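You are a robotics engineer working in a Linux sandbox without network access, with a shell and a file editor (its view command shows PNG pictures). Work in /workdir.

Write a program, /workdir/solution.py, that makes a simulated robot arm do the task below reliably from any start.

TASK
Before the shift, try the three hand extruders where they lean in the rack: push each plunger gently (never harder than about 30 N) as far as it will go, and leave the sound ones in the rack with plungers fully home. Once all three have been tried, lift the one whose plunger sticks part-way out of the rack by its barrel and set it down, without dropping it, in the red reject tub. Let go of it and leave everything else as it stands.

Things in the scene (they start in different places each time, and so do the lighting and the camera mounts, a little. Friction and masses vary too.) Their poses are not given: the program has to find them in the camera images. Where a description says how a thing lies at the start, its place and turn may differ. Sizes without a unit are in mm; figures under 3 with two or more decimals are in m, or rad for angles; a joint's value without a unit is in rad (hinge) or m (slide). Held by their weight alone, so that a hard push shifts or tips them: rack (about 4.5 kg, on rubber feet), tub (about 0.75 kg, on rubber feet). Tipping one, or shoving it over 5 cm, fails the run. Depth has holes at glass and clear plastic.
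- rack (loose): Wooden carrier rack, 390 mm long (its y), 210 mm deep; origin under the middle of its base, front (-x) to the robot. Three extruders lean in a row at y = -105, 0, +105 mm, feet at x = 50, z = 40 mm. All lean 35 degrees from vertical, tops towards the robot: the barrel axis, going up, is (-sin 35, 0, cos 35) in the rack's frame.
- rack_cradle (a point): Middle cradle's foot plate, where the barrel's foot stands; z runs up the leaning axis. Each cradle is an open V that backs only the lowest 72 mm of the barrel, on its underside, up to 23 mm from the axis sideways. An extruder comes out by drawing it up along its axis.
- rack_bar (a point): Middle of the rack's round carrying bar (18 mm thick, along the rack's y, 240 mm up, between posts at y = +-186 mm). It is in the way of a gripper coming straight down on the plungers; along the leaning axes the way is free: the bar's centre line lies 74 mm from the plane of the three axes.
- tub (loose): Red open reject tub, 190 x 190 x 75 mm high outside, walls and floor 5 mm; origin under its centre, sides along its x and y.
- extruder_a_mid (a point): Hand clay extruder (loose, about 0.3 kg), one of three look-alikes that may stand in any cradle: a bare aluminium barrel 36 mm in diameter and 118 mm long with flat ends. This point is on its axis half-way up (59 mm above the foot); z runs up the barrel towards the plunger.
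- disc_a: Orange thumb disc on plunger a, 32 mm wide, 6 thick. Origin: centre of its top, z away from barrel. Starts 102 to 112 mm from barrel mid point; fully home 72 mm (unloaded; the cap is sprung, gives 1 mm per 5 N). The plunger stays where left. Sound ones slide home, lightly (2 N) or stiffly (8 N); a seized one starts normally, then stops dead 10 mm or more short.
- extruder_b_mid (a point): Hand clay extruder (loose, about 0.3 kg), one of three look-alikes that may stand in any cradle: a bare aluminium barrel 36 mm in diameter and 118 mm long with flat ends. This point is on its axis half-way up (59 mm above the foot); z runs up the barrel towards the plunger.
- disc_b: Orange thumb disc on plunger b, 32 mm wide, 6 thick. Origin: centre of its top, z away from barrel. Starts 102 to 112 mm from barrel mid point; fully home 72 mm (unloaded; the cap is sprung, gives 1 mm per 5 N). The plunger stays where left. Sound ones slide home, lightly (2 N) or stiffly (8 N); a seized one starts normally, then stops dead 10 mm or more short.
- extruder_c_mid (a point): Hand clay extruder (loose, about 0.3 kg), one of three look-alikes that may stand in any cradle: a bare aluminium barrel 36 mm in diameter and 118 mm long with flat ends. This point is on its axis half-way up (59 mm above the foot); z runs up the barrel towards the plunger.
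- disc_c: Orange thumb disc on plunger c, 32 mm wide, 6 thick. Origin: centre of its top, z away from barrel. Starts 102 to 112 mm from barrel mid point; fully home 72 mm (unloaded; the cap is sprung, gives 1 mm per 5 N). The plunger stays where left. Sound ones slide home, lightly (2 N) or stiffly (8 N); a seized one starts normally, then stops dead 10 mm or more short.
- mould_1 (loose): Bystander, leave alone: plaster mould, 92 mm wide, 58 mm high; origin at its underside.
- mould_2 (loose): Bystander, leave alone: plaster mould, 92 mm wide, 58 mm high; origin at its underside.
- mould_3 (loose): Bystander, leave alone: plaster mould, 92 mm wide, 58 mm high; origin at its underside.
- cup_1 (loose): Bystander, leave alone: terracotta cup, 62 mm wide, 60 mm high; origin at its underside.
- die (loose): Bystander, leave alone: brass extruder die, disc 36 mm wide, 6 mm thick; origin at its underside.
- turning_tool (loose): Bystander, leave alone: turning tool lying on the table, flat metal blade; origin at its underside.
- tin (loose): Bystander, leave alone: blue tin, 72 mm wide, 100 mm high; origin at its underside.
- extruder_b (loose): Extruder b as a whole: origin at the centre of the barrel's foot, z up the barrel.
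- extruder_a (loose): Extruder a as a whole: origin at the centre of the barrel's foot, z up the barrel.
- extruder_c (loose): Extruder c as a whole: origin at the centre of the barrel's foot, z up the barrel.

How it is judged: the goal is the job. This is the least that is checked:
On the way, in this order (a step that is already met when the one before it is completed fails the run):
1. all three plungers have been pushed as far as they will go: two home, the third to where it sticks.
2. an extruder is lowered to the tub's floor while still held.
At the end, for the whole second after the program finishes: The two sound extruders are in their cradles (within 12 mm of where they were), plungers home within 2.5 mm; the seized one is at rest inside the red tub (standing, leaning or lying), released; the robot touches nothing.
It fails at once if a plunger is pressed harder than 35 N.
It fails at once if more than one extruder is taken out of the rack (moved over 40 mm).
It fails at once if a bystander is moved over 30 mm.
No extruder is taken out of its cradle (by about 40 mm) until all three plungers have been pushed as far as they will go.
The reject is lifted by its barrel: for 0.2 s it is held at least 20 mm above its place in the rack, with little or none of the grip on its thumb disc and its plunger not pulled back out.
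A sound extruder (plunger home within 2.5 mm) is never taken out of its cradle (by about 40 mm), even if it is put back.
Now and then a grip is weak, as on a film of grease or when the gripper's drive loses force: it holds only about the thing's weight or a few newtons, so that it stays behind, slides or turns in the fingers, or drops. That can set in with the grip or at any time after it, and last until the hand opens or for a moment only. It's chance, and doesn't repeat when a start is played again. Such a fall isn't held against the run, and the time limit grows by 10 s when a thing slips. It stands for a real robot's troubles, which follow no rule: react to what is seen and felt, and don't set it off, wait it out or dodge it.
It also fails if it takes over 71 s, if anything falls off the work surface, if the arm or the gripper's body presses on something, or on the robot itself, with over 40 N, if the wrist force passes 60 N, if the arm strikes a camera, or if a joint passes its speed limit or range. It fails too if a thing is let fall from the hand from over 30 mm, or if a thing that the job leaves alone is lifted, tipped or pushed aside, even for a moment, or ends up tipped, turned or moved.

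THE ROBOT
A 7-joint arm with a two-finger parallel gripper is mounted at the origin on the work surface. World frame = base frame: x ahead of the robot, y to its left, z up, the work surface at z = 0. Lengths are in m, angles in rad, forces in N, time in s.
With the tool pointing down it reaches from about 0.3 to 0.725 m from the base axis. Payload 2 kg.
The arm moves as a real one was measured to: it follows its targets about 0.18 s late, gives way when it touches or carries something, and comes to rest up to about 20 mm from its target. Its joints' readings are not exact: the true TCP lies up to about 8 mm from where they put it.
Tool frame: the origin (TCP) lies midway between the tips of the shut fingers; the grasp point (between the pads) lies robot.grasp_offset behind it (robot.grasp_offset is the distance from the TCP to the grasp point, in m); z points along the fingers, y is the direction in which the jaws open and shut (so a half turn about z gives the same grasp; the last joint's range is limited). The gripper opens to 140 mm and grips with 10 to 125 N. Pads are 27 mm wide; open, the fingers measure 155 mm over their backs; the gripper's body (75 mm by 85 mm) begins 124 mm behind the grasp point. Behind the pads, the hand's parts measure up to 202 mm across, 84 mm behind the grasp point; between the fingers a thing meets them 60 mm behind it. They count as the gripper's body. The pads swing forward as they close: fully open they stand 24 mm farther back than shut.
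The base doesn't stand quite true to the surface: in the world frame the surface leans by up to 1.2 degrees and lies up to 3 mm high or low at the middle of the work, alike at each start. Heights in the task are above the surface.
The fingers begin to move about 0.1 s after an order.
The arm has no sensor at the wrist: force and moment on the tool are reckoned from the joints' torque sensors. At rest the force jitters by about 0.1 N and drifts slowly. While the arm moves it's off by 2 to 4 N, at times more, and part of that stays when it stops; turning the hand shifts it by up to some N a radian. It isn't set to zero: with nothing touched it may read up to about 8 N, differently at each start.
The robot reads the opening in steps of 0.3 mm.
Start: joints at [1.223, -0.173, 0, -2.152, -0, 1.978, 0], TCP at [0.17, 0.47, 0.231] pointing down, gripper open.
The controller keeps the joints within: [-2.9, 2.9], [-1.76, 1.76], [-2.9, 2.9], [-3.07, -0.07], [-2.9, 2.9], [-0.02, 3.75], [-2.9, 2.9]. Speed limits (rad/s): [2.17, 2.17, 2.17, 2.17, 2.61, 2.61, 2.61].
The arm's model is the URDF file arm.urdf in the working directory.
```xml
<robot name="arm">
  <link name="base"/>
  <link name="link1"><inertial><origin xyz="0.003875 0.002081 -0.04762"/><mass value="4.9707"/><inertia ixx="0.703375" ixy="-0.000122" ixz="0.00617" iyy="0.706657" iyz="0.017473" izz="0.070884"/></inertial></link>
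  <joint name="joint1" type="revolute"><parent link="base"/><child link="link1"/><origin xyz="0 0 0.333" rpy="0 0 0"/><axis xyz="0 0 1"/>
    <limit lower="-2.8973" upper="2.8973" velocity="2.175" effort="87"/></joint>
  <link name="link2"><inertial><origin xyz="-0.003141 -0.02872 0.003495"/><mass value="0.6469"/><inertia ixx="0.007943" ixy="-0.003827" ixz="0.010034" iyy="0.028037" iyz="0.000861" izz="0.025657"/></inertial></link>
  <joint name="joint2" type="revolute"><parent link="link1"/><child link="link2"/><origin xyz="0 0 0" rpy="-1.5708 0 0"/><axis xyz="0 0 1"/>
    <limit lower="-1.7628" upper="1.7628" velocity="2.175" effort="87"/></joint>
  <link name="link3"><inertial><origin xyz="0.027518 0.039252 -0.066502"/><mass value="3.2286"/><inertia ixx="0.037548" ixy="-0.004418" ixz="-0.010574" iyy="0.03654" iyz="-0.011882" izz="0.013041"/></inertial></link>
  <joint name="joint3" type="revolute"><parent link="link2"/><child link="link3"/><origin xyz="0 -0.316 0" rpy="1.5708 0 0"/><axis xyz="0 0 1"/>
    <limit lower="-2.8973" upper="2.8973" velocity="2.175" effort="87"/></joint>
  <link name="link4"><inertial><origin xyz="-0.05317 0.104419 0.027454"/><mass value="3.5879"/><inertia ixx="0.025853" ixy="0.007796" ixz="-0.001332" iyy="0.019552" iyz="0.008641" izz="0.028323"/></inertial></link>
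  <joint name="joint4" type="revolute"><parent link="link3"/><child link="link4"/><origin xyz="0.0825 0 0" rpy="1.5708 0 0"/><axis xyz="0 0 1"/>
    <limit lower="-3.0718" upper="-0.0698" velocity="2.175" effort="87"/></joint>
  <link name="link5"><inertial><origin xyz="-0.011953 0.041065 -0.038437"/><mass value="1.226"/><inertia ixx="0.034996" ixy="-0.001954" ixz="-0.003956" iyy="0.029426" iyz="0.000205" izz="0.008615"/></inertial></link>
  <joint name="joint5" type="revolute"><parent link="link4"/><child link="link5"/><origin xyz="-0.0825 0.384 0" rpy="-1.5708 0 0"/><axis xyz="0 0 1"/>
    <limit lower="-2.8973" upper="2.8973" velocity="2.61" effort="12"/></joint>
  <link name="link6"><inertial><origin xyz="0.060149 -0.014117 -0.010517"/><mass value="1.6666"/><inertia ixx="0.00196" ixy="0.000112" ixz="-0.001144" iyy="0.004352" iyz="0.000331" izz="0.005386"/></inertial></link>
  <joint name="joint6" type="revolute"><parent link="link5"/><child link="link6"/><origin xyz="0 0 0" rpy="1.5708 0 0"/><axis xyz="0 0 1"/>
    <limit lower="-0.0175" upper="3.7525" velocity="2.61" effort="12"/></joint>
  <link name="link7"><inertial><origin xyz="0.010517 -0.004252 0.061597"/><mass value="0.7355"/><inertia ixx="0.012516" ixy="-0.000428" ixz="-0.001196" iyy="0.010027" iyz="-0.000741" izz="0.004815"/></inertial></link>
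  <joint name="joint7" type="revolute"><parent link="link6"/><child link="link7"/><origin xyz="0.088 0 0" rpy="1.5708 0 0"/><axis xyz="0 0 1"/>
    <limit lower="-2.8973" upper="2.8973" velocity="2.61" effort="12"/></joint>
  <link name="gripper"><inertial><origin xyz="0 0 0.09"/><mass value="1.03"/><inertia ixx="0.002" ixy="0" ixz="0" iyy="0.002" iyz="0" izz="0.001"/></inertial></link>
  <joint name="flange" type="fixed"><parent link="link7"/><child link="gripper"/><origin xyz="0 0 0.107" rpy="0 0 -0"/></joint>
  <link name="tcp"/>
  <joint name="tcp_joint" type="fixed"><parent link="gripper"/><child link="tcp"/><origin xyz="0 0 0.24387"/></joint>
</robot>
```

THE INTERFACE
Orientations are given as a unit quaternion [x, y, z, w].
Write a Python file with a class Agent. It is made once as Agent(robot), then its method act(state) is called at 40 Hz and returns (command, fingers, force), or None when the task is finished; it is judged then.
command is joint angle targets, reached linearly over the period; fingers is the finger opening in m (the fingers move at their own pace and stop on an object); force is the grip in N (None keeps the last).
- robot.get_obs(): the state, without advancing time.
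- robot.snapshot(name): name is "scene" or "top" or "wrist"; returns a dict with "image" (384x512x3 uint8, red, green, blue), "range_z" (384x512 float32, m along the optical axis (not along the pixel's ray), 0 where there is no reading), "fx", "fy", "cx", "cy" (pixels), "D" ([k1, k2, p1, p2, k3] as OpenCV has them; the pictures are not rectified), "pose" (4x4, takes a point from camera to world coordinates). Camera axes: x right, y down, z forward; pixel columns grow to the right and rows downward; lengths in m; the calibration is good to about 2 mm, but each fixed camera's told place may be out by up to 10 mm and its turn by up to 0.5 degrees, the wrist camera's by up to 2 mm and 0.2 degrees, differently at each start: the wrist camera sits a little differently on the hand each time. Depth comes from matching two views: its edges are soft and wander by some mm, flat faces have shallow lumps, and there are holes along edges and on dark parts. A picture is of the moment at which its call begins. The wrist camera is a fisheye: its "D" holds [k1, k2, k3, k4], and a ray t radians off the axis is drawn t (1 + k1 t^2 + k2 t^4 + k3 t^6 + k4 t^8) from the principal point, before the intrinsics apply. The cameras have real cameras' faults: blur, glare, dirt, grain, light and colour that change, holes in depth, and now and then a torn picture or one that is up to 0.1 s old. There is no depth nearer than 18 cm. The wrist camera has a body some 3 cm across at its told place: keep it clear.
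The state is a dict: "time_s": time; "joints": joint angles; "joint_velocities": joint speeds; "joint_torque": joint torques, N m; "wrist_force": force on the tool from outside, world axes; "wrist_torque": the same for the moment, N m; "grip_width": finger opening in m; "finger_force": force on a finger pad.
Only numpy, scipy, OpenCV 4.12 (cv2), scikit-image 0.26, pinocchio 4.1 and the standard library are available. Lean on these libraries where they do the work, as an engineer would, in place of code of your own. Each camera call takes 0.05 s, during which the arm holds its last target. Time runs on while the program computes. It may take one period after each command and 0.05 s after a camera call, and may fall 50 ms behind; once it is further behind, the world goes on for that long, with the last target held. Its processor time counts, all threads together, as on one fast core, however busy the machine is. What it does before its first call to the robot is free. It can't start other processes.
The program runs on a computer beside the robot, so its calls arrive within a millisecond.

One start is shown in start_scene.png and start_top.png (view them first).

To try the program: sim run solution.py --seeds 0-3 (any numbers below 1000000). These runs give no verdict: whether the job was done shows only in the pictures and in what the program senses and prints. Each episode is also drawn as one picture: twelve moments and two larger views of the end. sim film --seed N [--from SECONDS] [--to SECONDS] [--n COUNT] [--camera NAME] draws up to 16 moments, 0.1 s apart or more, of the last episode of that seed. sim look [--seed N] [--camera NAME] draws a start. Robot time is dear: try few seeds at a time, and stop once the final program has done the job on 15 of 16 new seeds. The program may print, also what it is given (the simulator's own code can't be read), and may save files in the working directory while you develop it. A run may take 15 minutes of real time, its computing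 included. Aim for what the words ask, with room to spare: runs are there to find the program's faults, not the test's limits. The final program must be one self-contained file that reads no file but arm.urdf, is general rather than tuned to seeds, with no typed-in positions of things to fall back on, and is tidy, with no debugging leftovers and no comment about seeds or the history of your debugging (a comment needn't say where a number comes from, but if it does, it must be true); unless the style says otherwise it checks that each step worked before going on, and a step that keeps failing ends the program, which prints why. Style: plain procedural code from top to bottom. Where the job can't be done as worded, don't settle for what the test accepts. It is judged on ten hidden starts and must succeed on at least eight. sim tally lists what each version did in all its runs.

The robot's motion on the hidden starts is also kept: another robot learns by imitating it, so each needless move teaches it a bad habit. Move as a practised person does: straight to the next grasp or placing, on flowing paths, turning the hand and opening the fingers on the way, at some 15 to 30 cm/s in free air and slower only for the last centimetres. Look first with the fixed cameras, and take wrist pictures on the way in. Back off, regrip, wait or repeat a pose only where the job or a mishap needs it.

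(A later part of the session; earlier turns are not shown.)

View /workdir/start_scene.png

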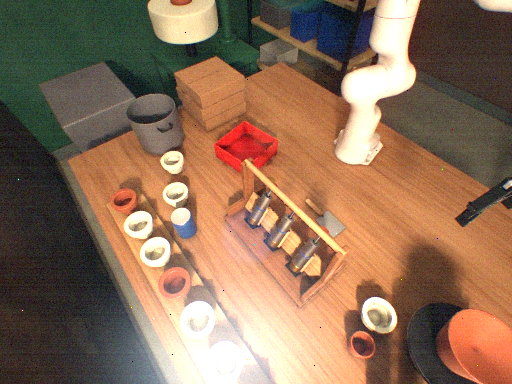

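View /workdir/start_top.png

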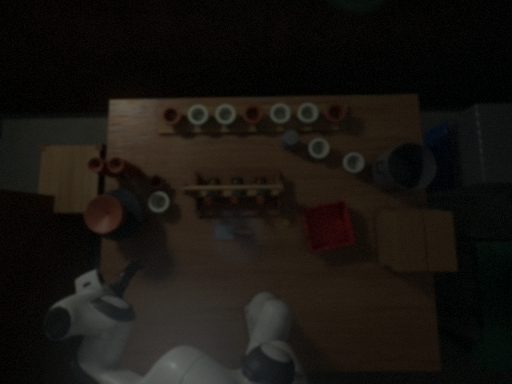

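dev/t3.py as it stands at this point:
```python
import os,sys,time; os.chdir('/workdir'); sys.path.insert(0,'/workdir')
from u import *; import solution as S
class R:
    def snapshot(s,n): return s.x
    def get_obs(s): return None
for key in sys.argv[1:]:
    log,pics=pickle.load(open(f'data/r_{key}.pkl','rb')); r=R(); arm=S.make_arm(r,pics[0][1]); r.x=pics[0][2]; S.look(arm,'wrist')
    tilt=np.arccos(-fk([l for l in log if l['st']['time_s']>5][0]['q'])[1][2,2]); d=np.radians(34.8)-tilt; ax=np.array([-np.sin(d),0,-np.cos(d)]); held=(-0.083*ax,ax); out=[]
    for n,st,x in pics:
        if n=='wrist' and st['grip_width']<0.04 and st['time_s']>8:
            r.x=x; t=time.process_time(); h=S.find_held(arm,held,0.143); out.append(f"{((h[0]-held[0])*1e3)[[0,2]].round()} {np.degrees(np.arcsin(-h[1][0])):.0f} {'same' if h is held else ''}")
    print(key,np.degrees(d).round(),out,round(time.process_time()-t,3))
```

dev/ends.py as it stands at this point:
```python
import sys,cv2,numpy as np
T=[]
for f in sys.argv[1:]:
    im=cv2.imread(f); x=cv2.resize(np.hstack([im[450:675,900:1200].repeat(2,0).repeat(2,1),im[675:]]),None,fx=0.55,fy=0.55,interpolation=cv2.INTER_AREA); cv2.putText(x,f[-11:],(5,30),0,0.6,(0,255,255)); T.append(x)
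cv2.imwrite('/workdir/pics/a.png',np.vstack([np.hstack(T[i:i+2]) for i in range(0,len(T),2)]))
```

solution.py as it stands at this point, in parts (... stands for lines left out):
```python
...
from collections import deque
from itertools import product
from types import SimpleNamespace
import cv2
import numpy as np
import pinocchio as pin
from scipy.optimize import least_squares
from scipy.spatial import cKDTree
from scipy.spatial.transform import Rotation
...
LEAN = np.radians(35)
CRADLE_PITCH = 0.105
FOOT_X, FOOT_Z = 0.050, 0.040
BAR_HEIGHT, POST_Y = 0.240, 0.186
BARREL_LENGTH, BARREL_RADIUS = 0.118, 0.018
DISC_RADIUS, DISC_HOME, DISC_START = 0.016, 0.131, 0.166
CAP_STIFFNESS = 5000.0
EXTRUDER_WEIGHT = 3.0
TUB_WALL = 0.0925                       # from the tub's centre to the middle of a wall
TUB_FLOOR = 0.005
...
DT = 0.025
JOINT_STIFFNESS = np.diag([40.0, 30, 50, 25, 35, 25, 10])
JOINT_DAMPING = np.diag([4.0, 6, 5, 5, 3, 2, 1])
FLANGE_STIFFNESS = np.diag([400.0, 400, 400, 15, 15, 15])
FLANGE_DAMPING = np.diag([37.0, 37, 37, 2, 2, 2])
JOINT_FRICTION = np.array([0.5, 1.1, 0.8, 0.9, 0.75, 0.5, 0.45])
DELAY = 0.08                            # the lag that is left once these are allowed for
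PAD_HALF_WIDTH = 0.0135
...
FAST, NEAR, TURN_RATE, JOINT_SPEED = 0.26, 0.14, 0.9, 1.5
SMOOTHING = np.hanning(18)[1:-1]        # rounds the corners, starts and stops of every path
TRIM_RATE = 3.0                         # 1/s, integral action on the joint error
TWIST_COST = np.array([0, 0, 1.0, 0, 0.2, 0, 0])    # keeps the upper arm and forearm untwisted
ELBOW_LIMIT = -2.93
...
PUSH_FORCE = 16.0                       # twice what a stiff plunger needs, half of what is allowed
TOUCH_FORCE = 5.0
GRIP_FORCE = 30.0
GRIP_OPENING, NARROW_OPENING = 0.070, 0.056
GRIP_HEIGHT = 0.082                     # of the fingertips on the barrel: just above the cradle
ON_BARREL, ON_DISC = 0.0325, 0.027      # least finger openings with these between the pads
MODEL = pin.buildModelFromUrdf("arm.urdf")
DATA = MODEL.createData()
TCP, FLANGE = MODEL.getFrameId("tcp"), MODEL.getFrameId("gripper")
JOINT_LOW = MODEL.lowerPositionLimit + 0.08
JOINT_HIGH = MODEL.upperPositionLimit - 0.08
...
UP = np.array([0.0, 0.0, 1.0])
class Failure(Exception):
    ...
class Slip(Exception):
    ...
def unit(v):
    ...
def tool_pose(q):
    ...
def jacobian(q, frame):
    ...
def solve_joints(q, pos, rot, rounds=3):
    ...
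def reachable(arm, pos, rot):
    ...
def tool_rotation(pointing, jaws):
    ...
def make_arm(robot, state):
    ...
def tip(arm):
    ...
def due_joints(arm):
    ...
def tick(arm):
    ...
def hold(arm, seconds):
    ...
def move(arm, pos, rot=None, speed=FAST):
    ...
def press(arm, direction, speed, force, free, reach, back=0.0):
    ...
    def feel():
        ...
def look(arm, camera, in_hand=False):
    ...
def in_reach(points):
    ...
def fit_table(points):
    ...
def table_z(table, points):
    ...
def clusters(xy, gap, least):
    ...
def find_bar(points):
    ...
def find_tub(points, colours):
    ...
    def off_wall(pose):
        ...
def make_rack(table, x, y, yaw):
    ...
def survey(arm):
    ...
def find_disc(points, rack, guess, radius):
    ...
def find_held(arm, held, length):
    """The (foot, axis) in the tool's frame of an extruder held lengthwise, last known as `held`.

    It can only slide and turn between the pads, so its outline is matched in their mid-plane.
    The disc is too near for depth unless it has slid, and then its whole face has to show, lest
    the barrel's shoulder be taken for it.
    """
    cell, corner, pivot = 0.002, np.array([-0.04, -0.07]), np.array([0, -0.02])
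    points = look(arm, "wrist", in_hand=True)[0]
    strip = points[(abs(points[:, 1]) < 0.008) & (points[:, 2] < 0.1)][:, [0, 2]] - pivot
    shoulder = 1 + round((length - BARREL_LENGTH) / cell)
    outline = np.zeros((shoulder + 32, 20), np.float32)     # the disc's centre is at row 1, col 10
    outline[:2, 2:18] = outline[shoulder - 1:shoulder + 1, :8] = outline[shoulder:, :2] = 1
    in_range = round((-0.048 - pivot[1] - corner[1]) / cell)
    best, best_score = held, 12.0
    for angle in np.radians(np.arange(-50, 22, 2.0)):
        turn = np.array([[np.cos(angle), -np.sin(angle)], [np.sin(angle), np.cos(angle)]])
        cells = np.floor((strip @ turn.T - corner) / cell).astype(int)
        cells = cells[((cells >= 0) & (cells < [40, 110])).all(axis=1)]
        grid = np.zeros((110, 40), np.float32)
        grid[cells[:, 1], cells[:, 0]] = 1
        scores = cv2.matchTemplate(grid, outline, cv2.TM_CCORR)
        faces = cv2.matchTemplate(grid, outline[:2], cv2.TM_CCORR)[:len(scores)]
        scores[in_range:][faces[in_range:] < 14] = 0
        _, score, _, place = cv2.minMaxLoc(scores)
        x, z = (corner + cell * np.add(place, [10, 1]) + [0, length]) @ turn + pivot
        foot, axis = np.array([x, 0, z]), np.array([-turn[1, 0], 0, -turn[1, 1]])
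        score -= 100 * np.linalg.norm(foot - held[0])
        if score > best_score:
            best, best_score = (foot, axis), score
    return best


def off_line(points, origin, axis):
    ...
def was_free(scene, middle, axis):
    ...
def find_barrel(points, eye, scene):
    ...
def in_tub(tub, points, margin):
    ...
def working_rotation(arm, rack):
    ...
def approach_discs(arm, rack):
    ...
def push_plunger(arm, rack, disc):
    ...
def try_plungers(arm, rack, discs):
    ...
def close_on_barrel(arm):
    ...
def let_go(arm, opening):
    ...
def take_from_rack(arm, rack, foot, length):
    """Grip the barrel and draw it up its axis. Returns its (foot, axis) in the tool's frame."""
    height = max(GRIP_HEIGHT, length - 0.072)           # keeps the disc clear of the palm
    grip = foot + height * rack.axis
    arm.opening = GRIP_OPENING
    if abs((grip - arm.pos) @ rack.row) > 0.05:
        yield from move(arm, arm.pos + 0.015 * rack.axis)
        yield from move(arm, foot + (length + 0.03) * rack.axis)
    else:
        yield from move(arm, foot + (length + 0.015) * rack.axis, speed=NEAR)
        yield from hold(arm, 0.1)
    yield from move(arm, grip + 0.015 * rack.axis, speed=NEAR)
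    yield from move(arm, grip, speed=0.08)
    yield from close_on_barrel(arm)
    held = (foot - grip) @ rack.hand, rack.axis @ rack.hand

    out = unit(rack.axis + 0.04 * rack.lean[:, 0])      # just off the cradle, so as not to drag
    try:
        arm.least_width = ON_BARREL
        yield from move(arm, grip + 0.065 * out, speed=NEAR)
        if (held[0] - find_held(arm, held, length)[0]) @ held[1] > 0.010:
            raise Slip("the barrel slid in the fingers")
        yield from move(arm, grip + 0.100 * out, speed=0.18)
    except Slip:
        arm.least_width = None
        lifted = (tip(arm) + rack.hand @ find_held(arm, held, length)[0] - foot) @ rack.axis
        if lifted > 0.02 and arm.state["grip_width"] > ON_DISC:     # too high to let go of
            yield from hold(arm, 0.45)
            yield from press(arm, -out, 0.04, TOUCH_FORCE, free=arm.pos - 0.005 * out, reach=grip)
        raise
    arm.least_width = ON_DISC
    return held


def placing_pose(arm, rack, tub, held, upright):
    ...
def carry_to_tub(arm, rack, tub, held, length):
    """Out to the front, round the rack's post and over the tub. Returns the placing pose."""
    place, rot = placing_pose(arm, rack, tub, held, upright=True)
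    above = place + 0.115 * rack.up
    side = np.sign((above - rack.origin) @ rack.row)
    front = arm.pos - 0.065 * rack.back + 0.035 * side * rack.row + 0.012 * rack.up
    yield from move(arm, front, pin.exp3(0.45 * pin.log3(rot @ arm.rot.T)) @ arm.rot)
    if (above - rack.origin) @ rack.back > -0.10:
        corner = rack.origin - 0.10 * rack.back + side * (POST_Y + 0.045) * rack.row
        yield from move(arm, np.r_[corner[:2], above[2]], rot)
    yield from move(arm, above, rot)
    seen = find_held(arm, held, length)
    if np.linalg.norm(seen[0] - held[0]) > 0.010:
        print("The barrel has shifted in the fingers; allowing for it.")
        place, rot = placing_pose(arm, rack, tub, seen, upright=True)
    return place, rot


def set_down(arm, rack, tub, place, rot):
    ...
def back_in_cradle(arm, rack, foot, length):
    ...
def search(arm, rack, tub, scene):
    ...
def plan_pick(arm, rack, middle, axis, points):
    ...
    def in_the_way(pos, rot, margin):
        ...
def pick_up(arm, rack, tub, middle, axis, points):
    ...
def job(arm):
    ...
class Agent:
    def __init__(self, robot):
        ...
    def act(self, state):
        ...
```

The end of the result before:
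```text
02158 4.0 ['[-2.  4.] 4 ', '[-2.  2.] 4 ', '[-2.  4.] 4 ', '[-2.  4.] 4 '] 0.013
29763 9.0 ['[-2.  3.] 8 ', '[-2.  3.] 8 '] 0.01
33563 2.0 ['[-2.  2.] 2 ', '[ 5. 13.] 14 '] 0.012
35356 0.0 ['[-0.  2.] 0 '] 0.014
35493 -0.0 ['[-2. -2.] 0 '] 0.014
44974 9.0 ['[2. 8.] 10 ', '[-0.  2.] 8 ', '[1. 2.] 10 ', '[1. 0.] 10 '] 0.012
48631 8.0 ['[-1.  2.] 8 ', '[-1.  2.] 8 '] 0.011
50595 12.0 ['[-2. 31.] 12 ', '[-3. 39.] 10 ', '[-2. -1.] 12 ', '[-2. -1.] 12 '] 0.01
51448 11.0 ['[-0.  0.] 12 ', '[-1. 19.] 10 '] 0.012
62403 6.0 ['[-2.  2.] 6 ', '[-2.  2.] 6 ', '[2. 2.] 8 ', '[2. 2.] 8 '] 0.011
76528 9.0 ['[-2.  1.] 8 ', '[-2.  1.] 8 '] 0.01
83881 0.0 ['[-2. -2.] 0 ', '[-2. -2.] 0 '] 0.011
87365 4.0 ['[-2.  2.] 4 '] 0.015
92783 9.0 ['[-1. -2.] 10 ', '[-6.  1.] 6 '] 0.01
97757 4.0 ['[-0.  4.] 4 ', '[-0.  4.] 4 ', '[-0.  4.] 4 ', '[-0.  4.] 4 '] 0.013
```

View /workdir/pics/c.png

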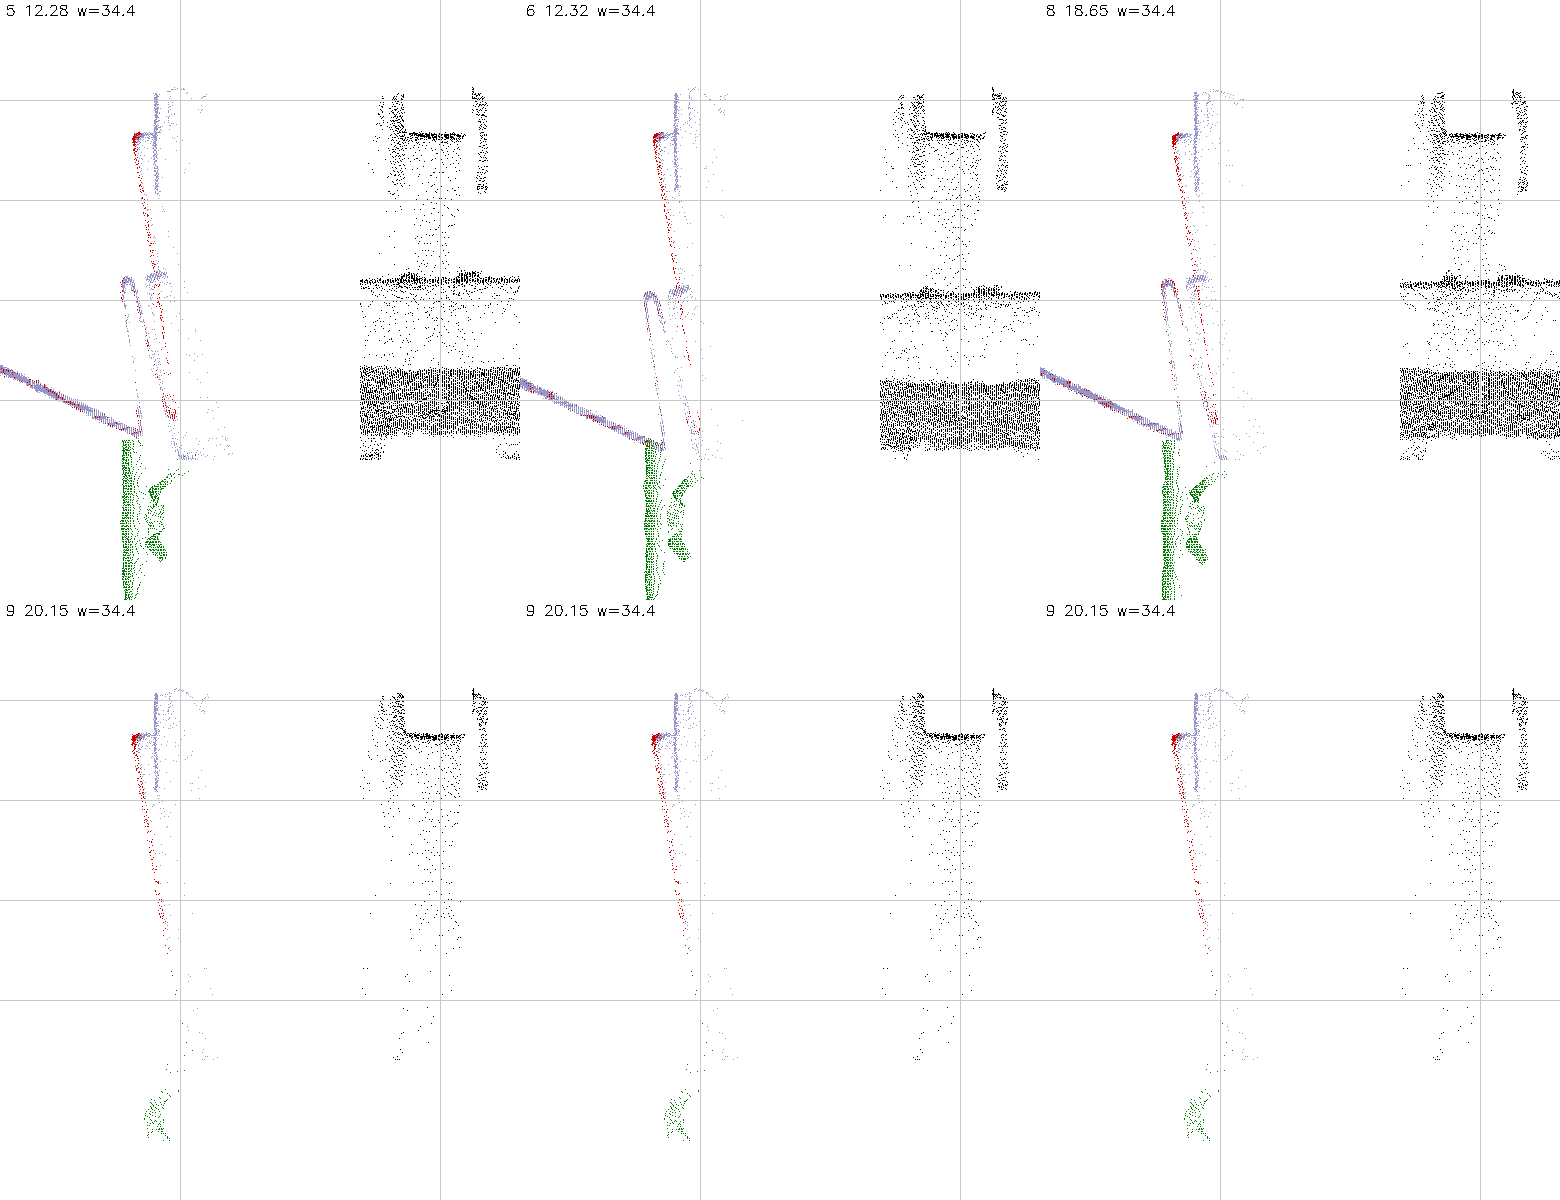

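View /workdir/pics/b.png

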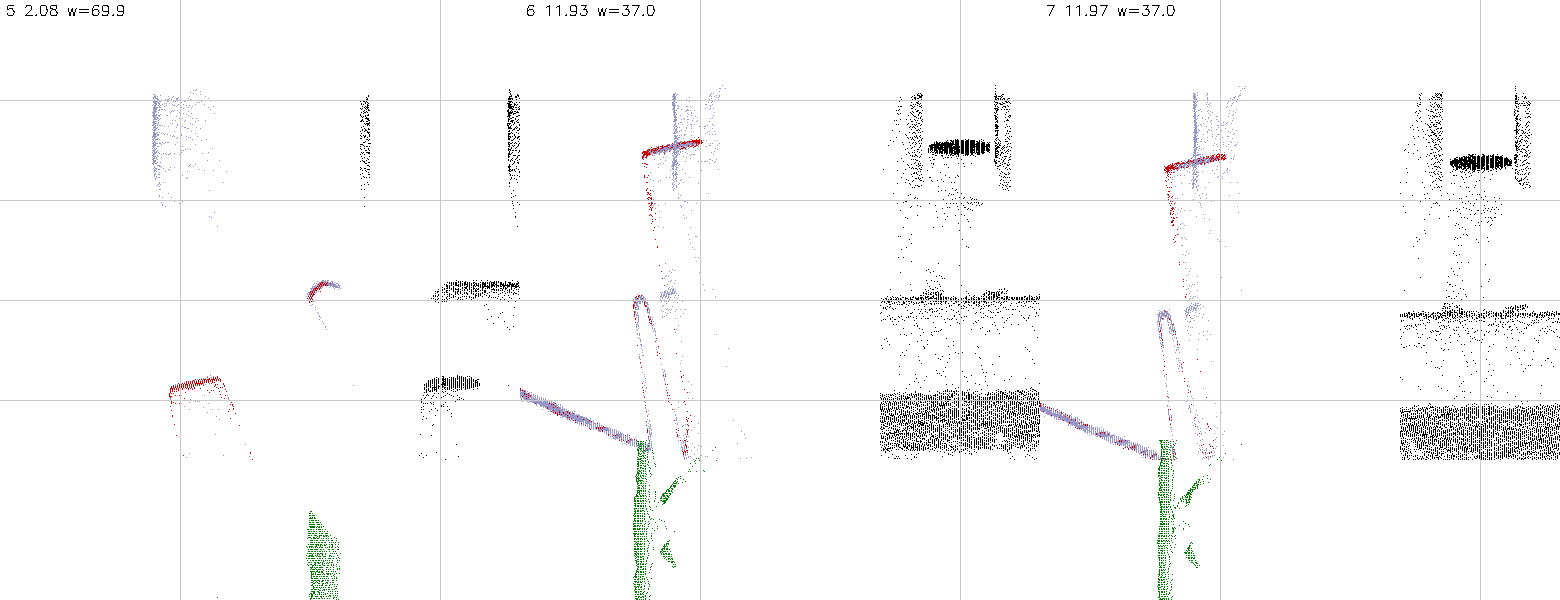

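```bash
cd /workdir; cat > dev/ed9.py <<'E'
s=open('solution.py').read()
def rep(a,b):
    global s
    assert a in s,a; s=s.replace(a,b)
rep("(points[:, 2] < 0.1)]","(points[:, 2] < 0.06)]")
rep("shoulder + 32, 20","shoulder + 48, 20")
rep("@ held[1] > 0.010:","@ held[1] > SHIFTED:")
rep("seen[0] - held[0]) > 0.010:","seen[0] - held[0]) > SHIFTED:")
rep("between the pads\n","between the pads\nSHIFTED = 0.013                         # a smaller shift of the barrel in the fingers does no harm\n")
open('solution.py','w').write(s)
E
python dev/ed9.py; awk 'length>100' solution.py; (cd dev; OPENBLAS_NUM_THREADS=1 python t3.py $(ls ../data/r_* | sed 's/.*r_//; s/.pkl//' | grep -v 24832)); sim run solution.py --seeds 200-207
```

```text
02158 4.0 ['[-2.  2.] 4 ', '[-2.  2.] 4 ', '[-2.  4.] 4 ', '[-2.  4.] 4 '] 0.028
29763 9.0 ['[-3. -3.] 8 ', '[-3.  1.] 8 '] 0.025
33563 2.0 ['[-2.  2.] 2 ', '[-54.   1.] -34 '] 0.025
35356 0.0 ['[-0.  2.] 0 '] 0.026
35493 -0.0 ['[-2. -2.] 0 '] 0.027
44974 9.0 ['[1. 0.] 10 ', '[-1.  0.] 8 ', '[1. 0.] 10 ', '[1. 0.] 10 '] 0.026
48631 8.0 ['[-1.  2.] 8 ', '[-1.  2.] 8 '] 0.023
50595 12.0 ['[-2. 31.] 12 ', '[-3. 39.] 10 ', '[-2. -1.] 12 ', '[-2. -1.] 12 '] 0.023
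51448 11.0 ['[-0.  0.] 12 ', '[-1. 19.] 10 '] 0.027
62403 6.0 ['[-2.  2.] 6 ', '[-2.  2.] 6 ', '[2. 2.] 8 ', '[-2.  2.] 6 '] 0.028
76528 9.0 ['[-2.  1.] 8 ', '[-2.  1.] 8 '] 0.025
83881 0.0 ['[-2. -2.] 0 ', '[-2. -2.] 0 '] 0.026
87365 4.0 ['[-2.  2.] 4 '] 0.024
92783 9.0 ['[-4. -1.] 8 ', '[-2. -1.] 8 '] 0.023
97757 4.0 ['[-4.  4.] 2 ', '[-0.  4.] 4 ', '[-0.  4.] 4 ', '[-0.  4.] 4 '] 0.025
seed 200: ran (18.77 s, 0.07 s of it while the program computed)
  peaks (forces smoothed over 0.04 s; joint_speed as a share of its limit): {'wrist_N': 20.82, 'joint_speed': 0.55}
  printed:
    The left plunger sticks 13 mm short of home.
    Done: the reject is in the tub.
seed 201: ran (19.82 s, 0.07 s of it while the program computed)
  peaks (forces smoothed over 0.04 s; joint_speed as a share of its limit): {'wrist_N': 21.38, 'joint_speed': 0.52}
  printed:
    The left plunger sticks 12 mm short of home.
    Done: the reject is in the tub.
seed 202: ran (17.77 s, 0.05 s of it while the program computed)
  peaks (forces smoothed over 0.04 s; joint_speed as a share of its limit): {'wrist_N': 18.7, 'joint_speed': 0.59}
  printed:
    The right plunger sticks 12 mm short of home.
    Done: the reject is in the tub.
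seed 203: ran (18.85 s)
  peaks (forces smoothed over 0.04 s; joint_speed as a share of its limit): {'wrist_N': 18.99, 'joint_speed': 0.56}
  printed:
    The left plunger sticks 11 mm short of home.
    Done: the reject is in the tub.
seed 204: ran (17.75 s)
  peaks (forces smoothed over 0.04 s; joint_speed as a share of its limit): {'wrist_N': 18.08, 'joint_speed': 0.59}
  printed:
    The right plunger sticks 12 mm short of home.
    Done: the reject is in the tub.
seed 205: ran (18.32 s, 0.05 s of it while the program computed)
  peaks (forces smoothed over 0.04 s; joint_speed as a share of its limit): {'wrist_N': 19.91, 'joint_speed': 0.57}
  printed:
    The right plunger sticks 12 mm short of home.
    Done: the reject is in the tub.
seed 206: ran (17.95 s, 0.05 s of it while the program computed)
  peaks (forces smoothed over 0.04 s; joint_speed as a share of its limit): {'wrist_N': 19.31, 'joint_speed': 0.59}
  printed:
    The middle plunger sticks 12 mm short of home.
    Done: the reject is in the tub.
seed 207: ran (17.82 s, 0.07 s of it while the program computed)
  peaks (forces smoothed over 0.04 s; joint_speed as a share of its limit): {'wrist_N': 20.63, 'joint_speed': 0.58}
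  printed:
    The right plunger sticks 12 mm short of home.
    Done: the reject is in the tub.
seed 200 drawn, picture: /workdir/pics/film_58_200.png
seed 201 drawn, picture: /workdir/pics/film_58_201.png
seed 202 drawn, picture: /workdir/pics/film_58_202.png
seed 203 drawn, picture: /workdir/pics/film_58_203.png
seed 204 drawn, picture: /workdir/pics/film_58_204.png
seed 205 drawn, picture: /workdir/pics/film_58_205.png
seed 206 drawn, picture: /workdir/pics/film_58_206.png
seed 207 drawn, picture: /workdir/pics/film_58_207.png
8 run
```

```bash
cd /workdir; python dev/ends.py pics/film_58_20*.png; cp pics/a.png pics/c.png; sim run solution.py --seeds 208-215 | tee /tmp/o.txt | grep -v drawn; python dev/ends.py $(grep drawn /tmp/o.txt | sed 's/.*picture: //')
```

View /workdir/pics/c.png

View /workdir/pics/a.png

```text
seed 208: ran (17.67 s, 0.05 s of it while the program computed)
  peaks (forces smoothed over 0.04 s; joint_speed as a share of its limit): {'wrist_N': 20.27, 'joint_speed': 0.67}
  printed:
    The right plunger sticks 12 mm short of home.
    Done: the reject is in the tub.
seed 209: ran (18.22 s, 0.05 s of it while the program computed)
  peaks (forces smoothed over 0.04 s; joint_speed as a share of its limit): {'wrist_N': 20.93, 'joint_speed': 0.6}
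  printed:
    The right plunger sticks 11 mm short of home.
    Done: the reject is in the tub.
seed 210: ran (18.72 s)
  peaks (forces smoothed over 0.04 s; joint_speed as a share of its limit): {'wrist_N': 20.51, 'joint_speed': 0.56}
  printed:
    The left plunger sticks 12 mm short of home.
    Done: the reject is in the tub.
seed 211: ran (18.84 s, 0.07 s of it while the program computed)
  peaks (forces smoothed over 0.04 s; joint_speed as a share of its limit): {'wrist_N': 19.85, 'joint_speed': 0.56}
  printed:
    The middle plunger sticks 12 mm short of home.
    Done: the reject is in the tub.
seed 212: ran (17.92 s)
  peaks (forces smoothed over 0.04 s; joint_speed as a share of its limit): {'wrist_N': 20.26, 'joint_speed': 0.55}
  printed:
    The right plunger sticks 12 mm short of home.
    Done: the reject is in the tub.
seed 213: ran (19.75 s)
  peaks (forces smoothed over 0.04 s; joint_speed as a share of its limit): {'wrist_N': 20.21, 'joint_speed': 0.45}
  printed:
    The left plunger sticks 11 mm short of home.
    Done: the reject is in the tub.
seed 214: ran (18.35 s, 0.05 s of it while the program computed)
  peaks (forces smoothed over 0.04 s; joint_speed as a share of its limit): {'wrist_N': 18.73, 'joint_speed': 0.59}
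  printed:
    The middle plunger sticks 12 mm short of home.
    Done: the reject is in the tub.
seed 215: ran (19.41 s, 0.06 s of it while the program computed)
  peaks (forces smoothed over 0.04 s; joint_speed as a share of its limit): {'wrist_N': 20.01, 'joint_speed': 0.57}
  printed:
    The left plunger sticks 12 mm short of home.
    Done: the reject is in the tub.
8 run
```

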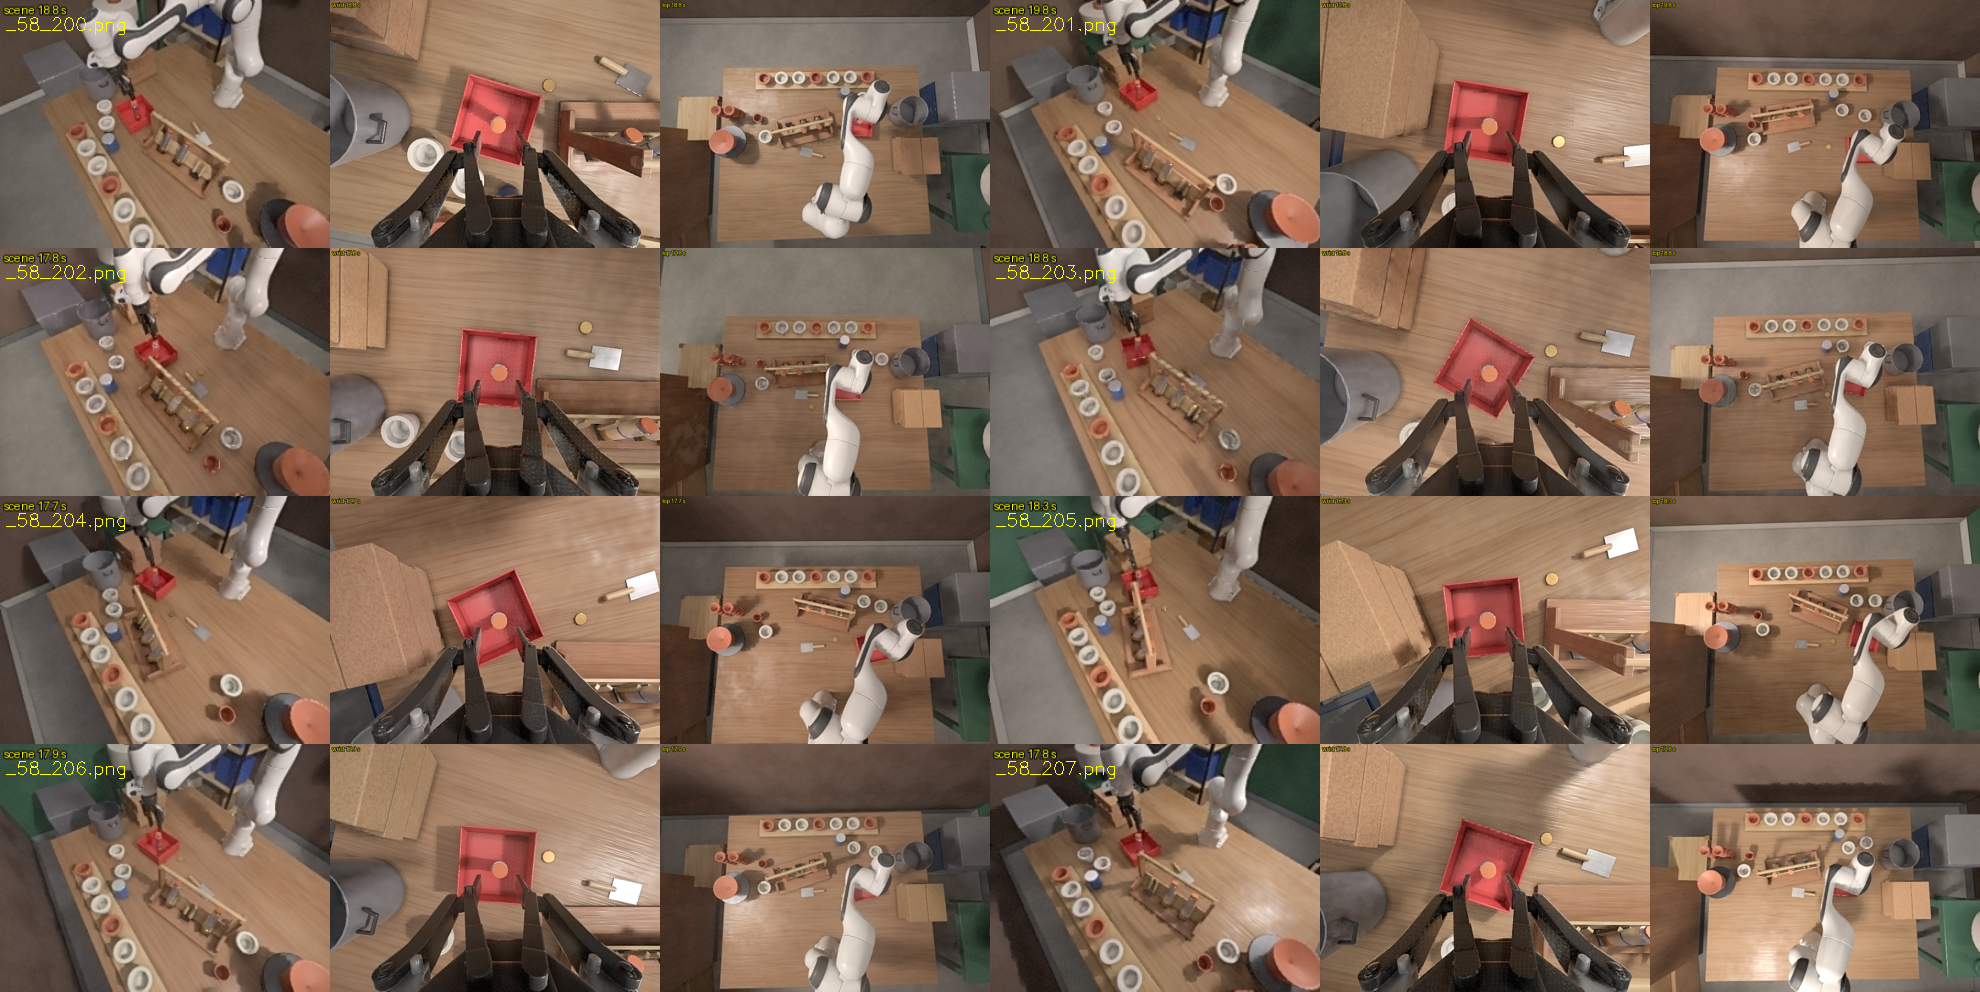

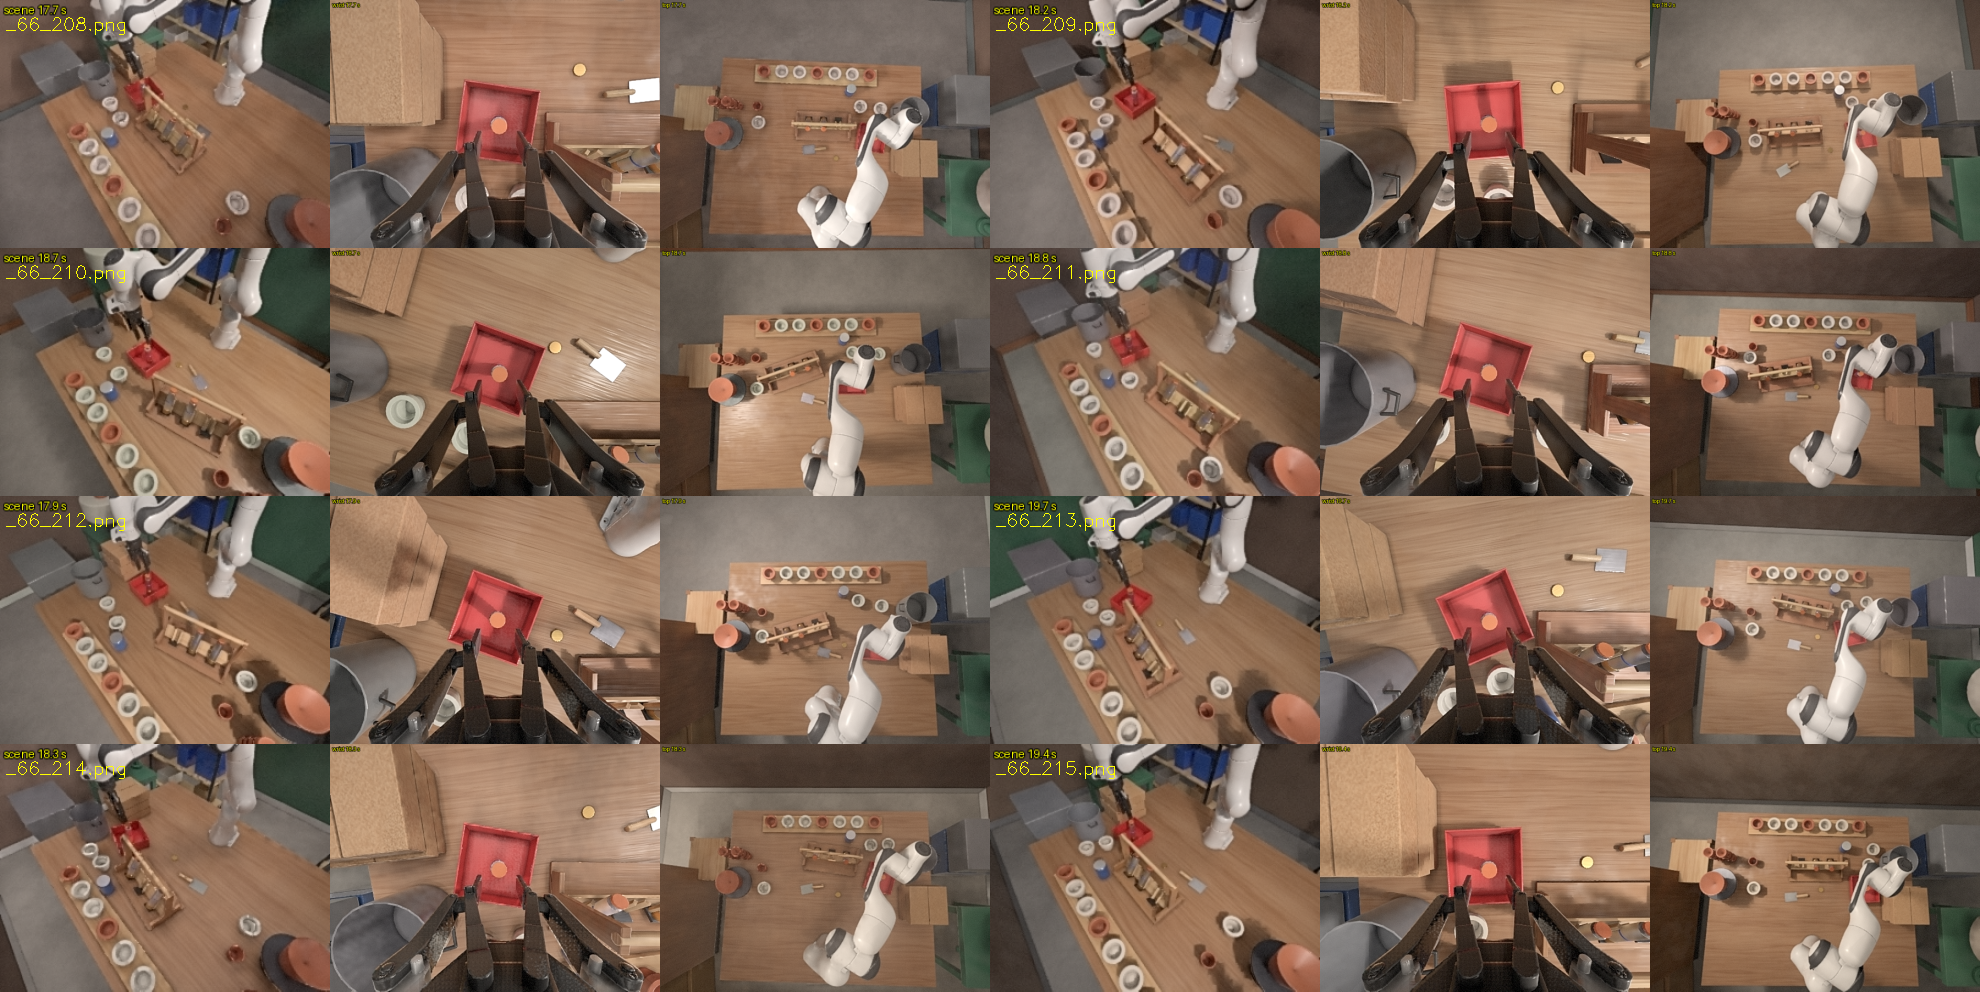

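```bash
cd /workdir; sim tally; rm -rf __pycache__ dev/__pycache__ data; sed -n '/^def survey/,/^def push_plunger/p' solution.py; grep -n -i "seed\|debug\|open(" solution.py; wc -l solution.py
```

```text
versions 1-3: 14 runs
version 4, dev/logged.py: 1 runs, on seeds 0; peak wrist force 29 N, highest fall 0 mm, largest shift of a thing to be left alone 0 mm
version 5, dev/logged.py: 3 runs, on seeds 1-3; peak wrist force 21 N, highest fall 2 mm, largest shift of a thing to be left alone 0 mm
version 6, dev/logged.py: 8 runs, on seeds 4-11; peak wrist force 21 N, highest fall 0 mm, largest shift of a thing to be left alone 0 mm
version 7, dev/logged.py: 1 runs, on seeds 11; peak wrist force 20 N, highest fall 0 mm, largest shift of a thing to be left alone 0 mm
version 8, dev/logged.py: 2 runs, on seeds 3,5; peak wrist force 33 N, highest fall 74 mm, largest shift of a thing to be left alone 2 mm
version 9, dev/logged.py: 3 runs, on seeds 3-4,6; peak wrist force 20 N, highest fall 74 mm, largest shift of a thing to be left alone 35 mm
version 10, dev/logged.py: 3 runs, on seeds 4,7-8; peak wrist force 20 N, highest fall 64 mm, largest shift of a thing to be left alone 13 mm
version 11, dev/logged.py: 2 runs, on seeds 12-13; peak wrist force 19 N, highest fall 0 mm, largest shift of a thing to be left alone 0 mm
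version 12, dev/logged.py: 3 runs, on seeds 12,100-101; peak wrist force 21 N, highest fall 0 mm, largest shift of a thing to be left alone 0 mm
version 13, dev/logged.py: 2 runs, on seeds 9,13; peak wrist force 20 N, highest fall 74 mm, largest shift of a thing to be left alone 0 mm
version 14, solution.py: 8 runs, on seeds 100-107; peak wrist force 20 N, highest fall 0 mm, largest shift of a thing to be left alone 0 mm
version 15, solution.py as it stands: 16 runs, on seeds 200-215; peak wrist force 21 N, highest fall 0 mm, largest shift of a thing to be left alone 0 mm
def survey(arm):
    """The rack, the tub and all points lower than the rack's bar, from the two fixed cameras."""
    look(arm, "wrist")                  # while the arm is still, to note how this camera is mounted
    for attempt in range(4):
        tables, bars, tubs, scene = [], [], [], []
        for camera in ("top", "scene"):
            points, colours = look(arm, camera)
            table = fit_table(points)
            if table is None:
                continue
            scene.append(points[abs(points[:, 2] - 0.08) < 0.12])
            points[:, 2] -= table_z(table, points)
            keep = in_reach(points) & (points[:, 2] > -0.02)
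            tables.append(table)
            bars.append(find_bar(points[keep]))
            tubs.append(find_tub(points[keep], colours[keep]))
        bars = [bar for bar in bars if bar is not None]
        tubs = [tub for tub in tubs if tub is not None]
        if bars and tubs and (len(bars) == 2 or attempt > 0):
            if np.ptp(bars, axis=0)[:2].max() < 0.04 and np.ptp(tubs, axis=0)[:2].max() < 0.04:
                table = np.mean(tables, axis=0)
                centre = np.mean(tubs, axis=0)[:2]
                floor = np.r_[centre, table_z(table, centre) + TUB_FLOOR]
                tub = SimpleNamespace(floor=floor, turn=pin.exp3(tubs[0][2] * UP))
                return make_rack(table, *np.mean(bars, axis=0)), tub, np.vstack(scene)
    raise Failure("the fixed cameras do not show the rack and the tub")


def find_disc(points, rack, guess, radius):
    """Centre of the top of the thumb disc near `guess`, or None unless all of it is seen."""
    local = (points[abs(points[:, 2] - guess[2]) < 0.06] - guess) @ rack.lean
    local = local[(np.hypot(local[:, 0], local[:, 1]) < radius) & (abs(local[:, 2]) < 0.03)]
    if len(local) < 100:
        return None
    face = local[abs(local[:, 2] - np.percentile(local[:, 2], 85)) < 0.005]
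    if len(face) < 100:
        return None
    face = face[np.linalg.norm(face - np.median(face, axis=0), axis=1) < 0.022]
    if len(face) < 100 or abs(face[:, :2].std(axis=0) - 0.48 * DISC_RADIUS).max() > 0.001:
        return None
    return guess + rack.lean @ face.mean(axis=0)


def find_held(arm, held, length):
    """The (foot, axis) in the tool's frame of an extruder held lengthwise, last known as `held`.

    It can only slide and turn between the pads, so its outline is matched in their mid-plane.
    The disc is too near for depth unless it has slid, and then its whole face has to show, lest
    the barrel's shoulder be taken for it.
    """
    cell, corner, pivot = 0.002, np.array([-0.04, -0.07]), np.array([0, -0.02])
    points = look(arm, "wrist", in_hand=True)[0]
    strip = points[(abs(points[:, 1]) < 0.008) & (points[:, 2] < 0.06)][:, [0, 2]] - pivot
    shoulder = 1 + round((length - BARREL_LENGTH) / cell)
    outline = np.zeros((shoulder + 48, 20), np.float32)     # the disc's centre is at row 1, col 10
    outline[:2, 2:18] = outline[shoulder - 1:shoulder + 1, :8] = outline[shoulder:, :2] = 1
    in_range = round((-0.048 - pivot[1] - corner[1]) / cell)
    best, best_score = held, 12.0
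    for angle in np.radians(np.arange(-50, 22, 2.0)):
        turn = np.array([[np.cos(angle), -np.sin(angle)], [np.sin(angle), np.cos(angle)]])
        cells = np.floor((strip @ turn.T - corner) / cell).astype(int)
        cells = cells[((cells >= 0) & (cells < [40, 110])).all(axis=1)]
        grid = np.zeros((110, 40), np.float32)
        grid[cells[:, 1], cells[:, 0]] = 1
        scores = cv2.matchTemplate(grid, outline, cv2.TM_CCORR)
        faces = cv2.matchTemplate(grid, outline[:2], cv2.TM_CCORR)[:len(scores)]
        scores[in_range:][faces[in_range:] < 14] = 0
        _, score, _, place = cv2.minMaxLoc(scores)
        x, z = (corner + cell * np.add(place, [10, 1]) + [0, length]) @ turn + pivot
        foot, axis = np.array([x, 0, z]), np.array([-turn[1, 0], 0, -turn[1, 1]])
        score -= 100 * np.linalg.norm(foot - held[0])
        if score > best_score:
            best, best_score = (foot, axis), score
    return best


def off_line(points, origin, axis):
    """Distances along and away from a line."""
    along = (points - origin) @ axis
    return along, np.linalg.norm(points - origin - along[:, None] * axis, axis=1)


def was_free(scene, middle, axis):
    """Whether the earlier points `scene` show nothing standing where this barrel is."""
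    free = 0
    for along in np.linspace(-0.04, 0.04, 5):
        spot = middle + along * axis
        under = scene[np.linalg.norm(scene[:, :2] - spot[:2], axis=1) < 0.008, 2]
        free += len(under) > 0 and np.percentile(under, 70) < spot[2]
    return free >= 3


def find_barrel(points, eye, scene):
    """The (middle, axis) of a barrel among the points that was not in `scene`, or None.

    One radius behind a barrel's surface, all its points fall on its axis.
    """
    points = points[np.unique(np.round(points / 0.003) @ [1e6, 1e3, 1], return_index=True)[1]]
    if len(points) < 200:
        return None
    patches = points[cKDTree(points).query(points, 20)[1]]
    patches -= patches.mean(axis=1, keepdims=True)
    normals = np.linalg.eigh(patches.transpose(0, 2, 1) @ patches)[1][:, :, 0]
    normals *= np.sign(np.sum(normals * (eye - points), axis=1, keepdims=True))
    centres = points - BARREL_RADIUS * normals
    tree = cKDTree(centres)
    crowding = tree.query_ball_point(centres, 0.004, return_length=True)
    best, best_count = None, 150
    for start in np.argsort(-crowding)[:600:15]:
        near = tree.query_ball_point(centres[start], 0.12)
        centre, normal = centres[near], normals[near]
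        on = np.linalg.norm(centre - centres[start], axis=1) < 0.006
        axis = np.linalg.eigh(normal[on].T @ normal[on])[1][:, 0]
        for span in (0.03, 0.06, 0.12, 0.12):
            middle = centre[on].mean(axis=0)
            along, away = off_line(centre, middle, axis)
            on = (away < 0.004) & (abs(along) < span)
            if on.sum() < 10:
                break
            axis = np.linalg.eigh(np.cov(centre[on].T))[1][:, 2]
        if on.sum() > best_count and np.linalg.norm(normal[on].mean(axis=0)) < 0.9:
            axis = axis if axis[2] > 0 else -axis
            first, last = np.percentile((centre[on] - middle) @ axis, [2, 98])
            middle = middle + axis * (first + last) / 2
            if 0.07 < last - first < 0.15 and was_free(scene, middle, axis):
                best, best_count = (middle, axis), on.sum()
    return best


def in_tub(tub, points, margin):
    return abs((points - tub.floor) @ tub.turn)[..., :2].max(axis=-1) < TUB_WALL - margin


# ---------------------------------------------------------------- trying the plungers

def working_rotation(arm, rack):
    """The hand leaning with the extruders, enough to pass under the bar.

    Fully in line with them the wrist would be stretched out straight, where it moves badly. With
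    the rack close by, the hand leans less still, as the elbow cannot fold any further.
    """
    for tilt in np.radians([26, 24, 22, 20]):
        rot = tool_rotation(np.sin(tilt) * rack.back - np.cos(tilt) * rack.up, -rack.row)
        q, elbow = solve_joints(arm.q, rack.feet[0] + 0.3 * rack.axis, rot, 25), 0.0
        for foot in rack.feet:
            q = solve_joints(q, foot + 0.19 * rack.axis, rot, 8)
            elbow = min(elbow, q[3])
        if elbow > ELBOW_LIMIT:
            break
    return rot


def approach_discs(arm, rack):
    """Swing in to the first extruder, taking pictures until two agree on each of the discs."""
    guesses = rack.feet + DISC_START * rack.axis
    pointing = rack.hand[:, 2]
    arm.opening = GRIP_OPENING
    yield from move(arm, guesses[0] - 0.15 * pointing, rack.hand)
    views = [guesses[0] - gap * pointing for gap in (0.11, 0.085, 0.06)]
    views += [guesses[0] - 0.11 * pointing - shift * rack.row for shift in np.arange(0, 0.2, 0.03)]
    sightings, discs = [[], [], []], [None] * 3
    for view in views:
        yield from move(arm, view, speed=0.18)
        points = look(arm, "wrist")[0]
        for n, guess in enumerate(guesses):
            disc = find_disc(points, rack, guess, 0.045)
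            if disc is not None:
                if any(np.linalg.norm(disc - other) < 0.003 for other in sightings[n]):
                    discs[n] = disc
                sightings[n].append(disc)
        if all(disc is not None for disc in discs):
            return np.array(discs)
    raise Failure("the wrist camera does not show all three thumb discs")


def push_plunger(arm, rack, disc):
840 solution.py
```

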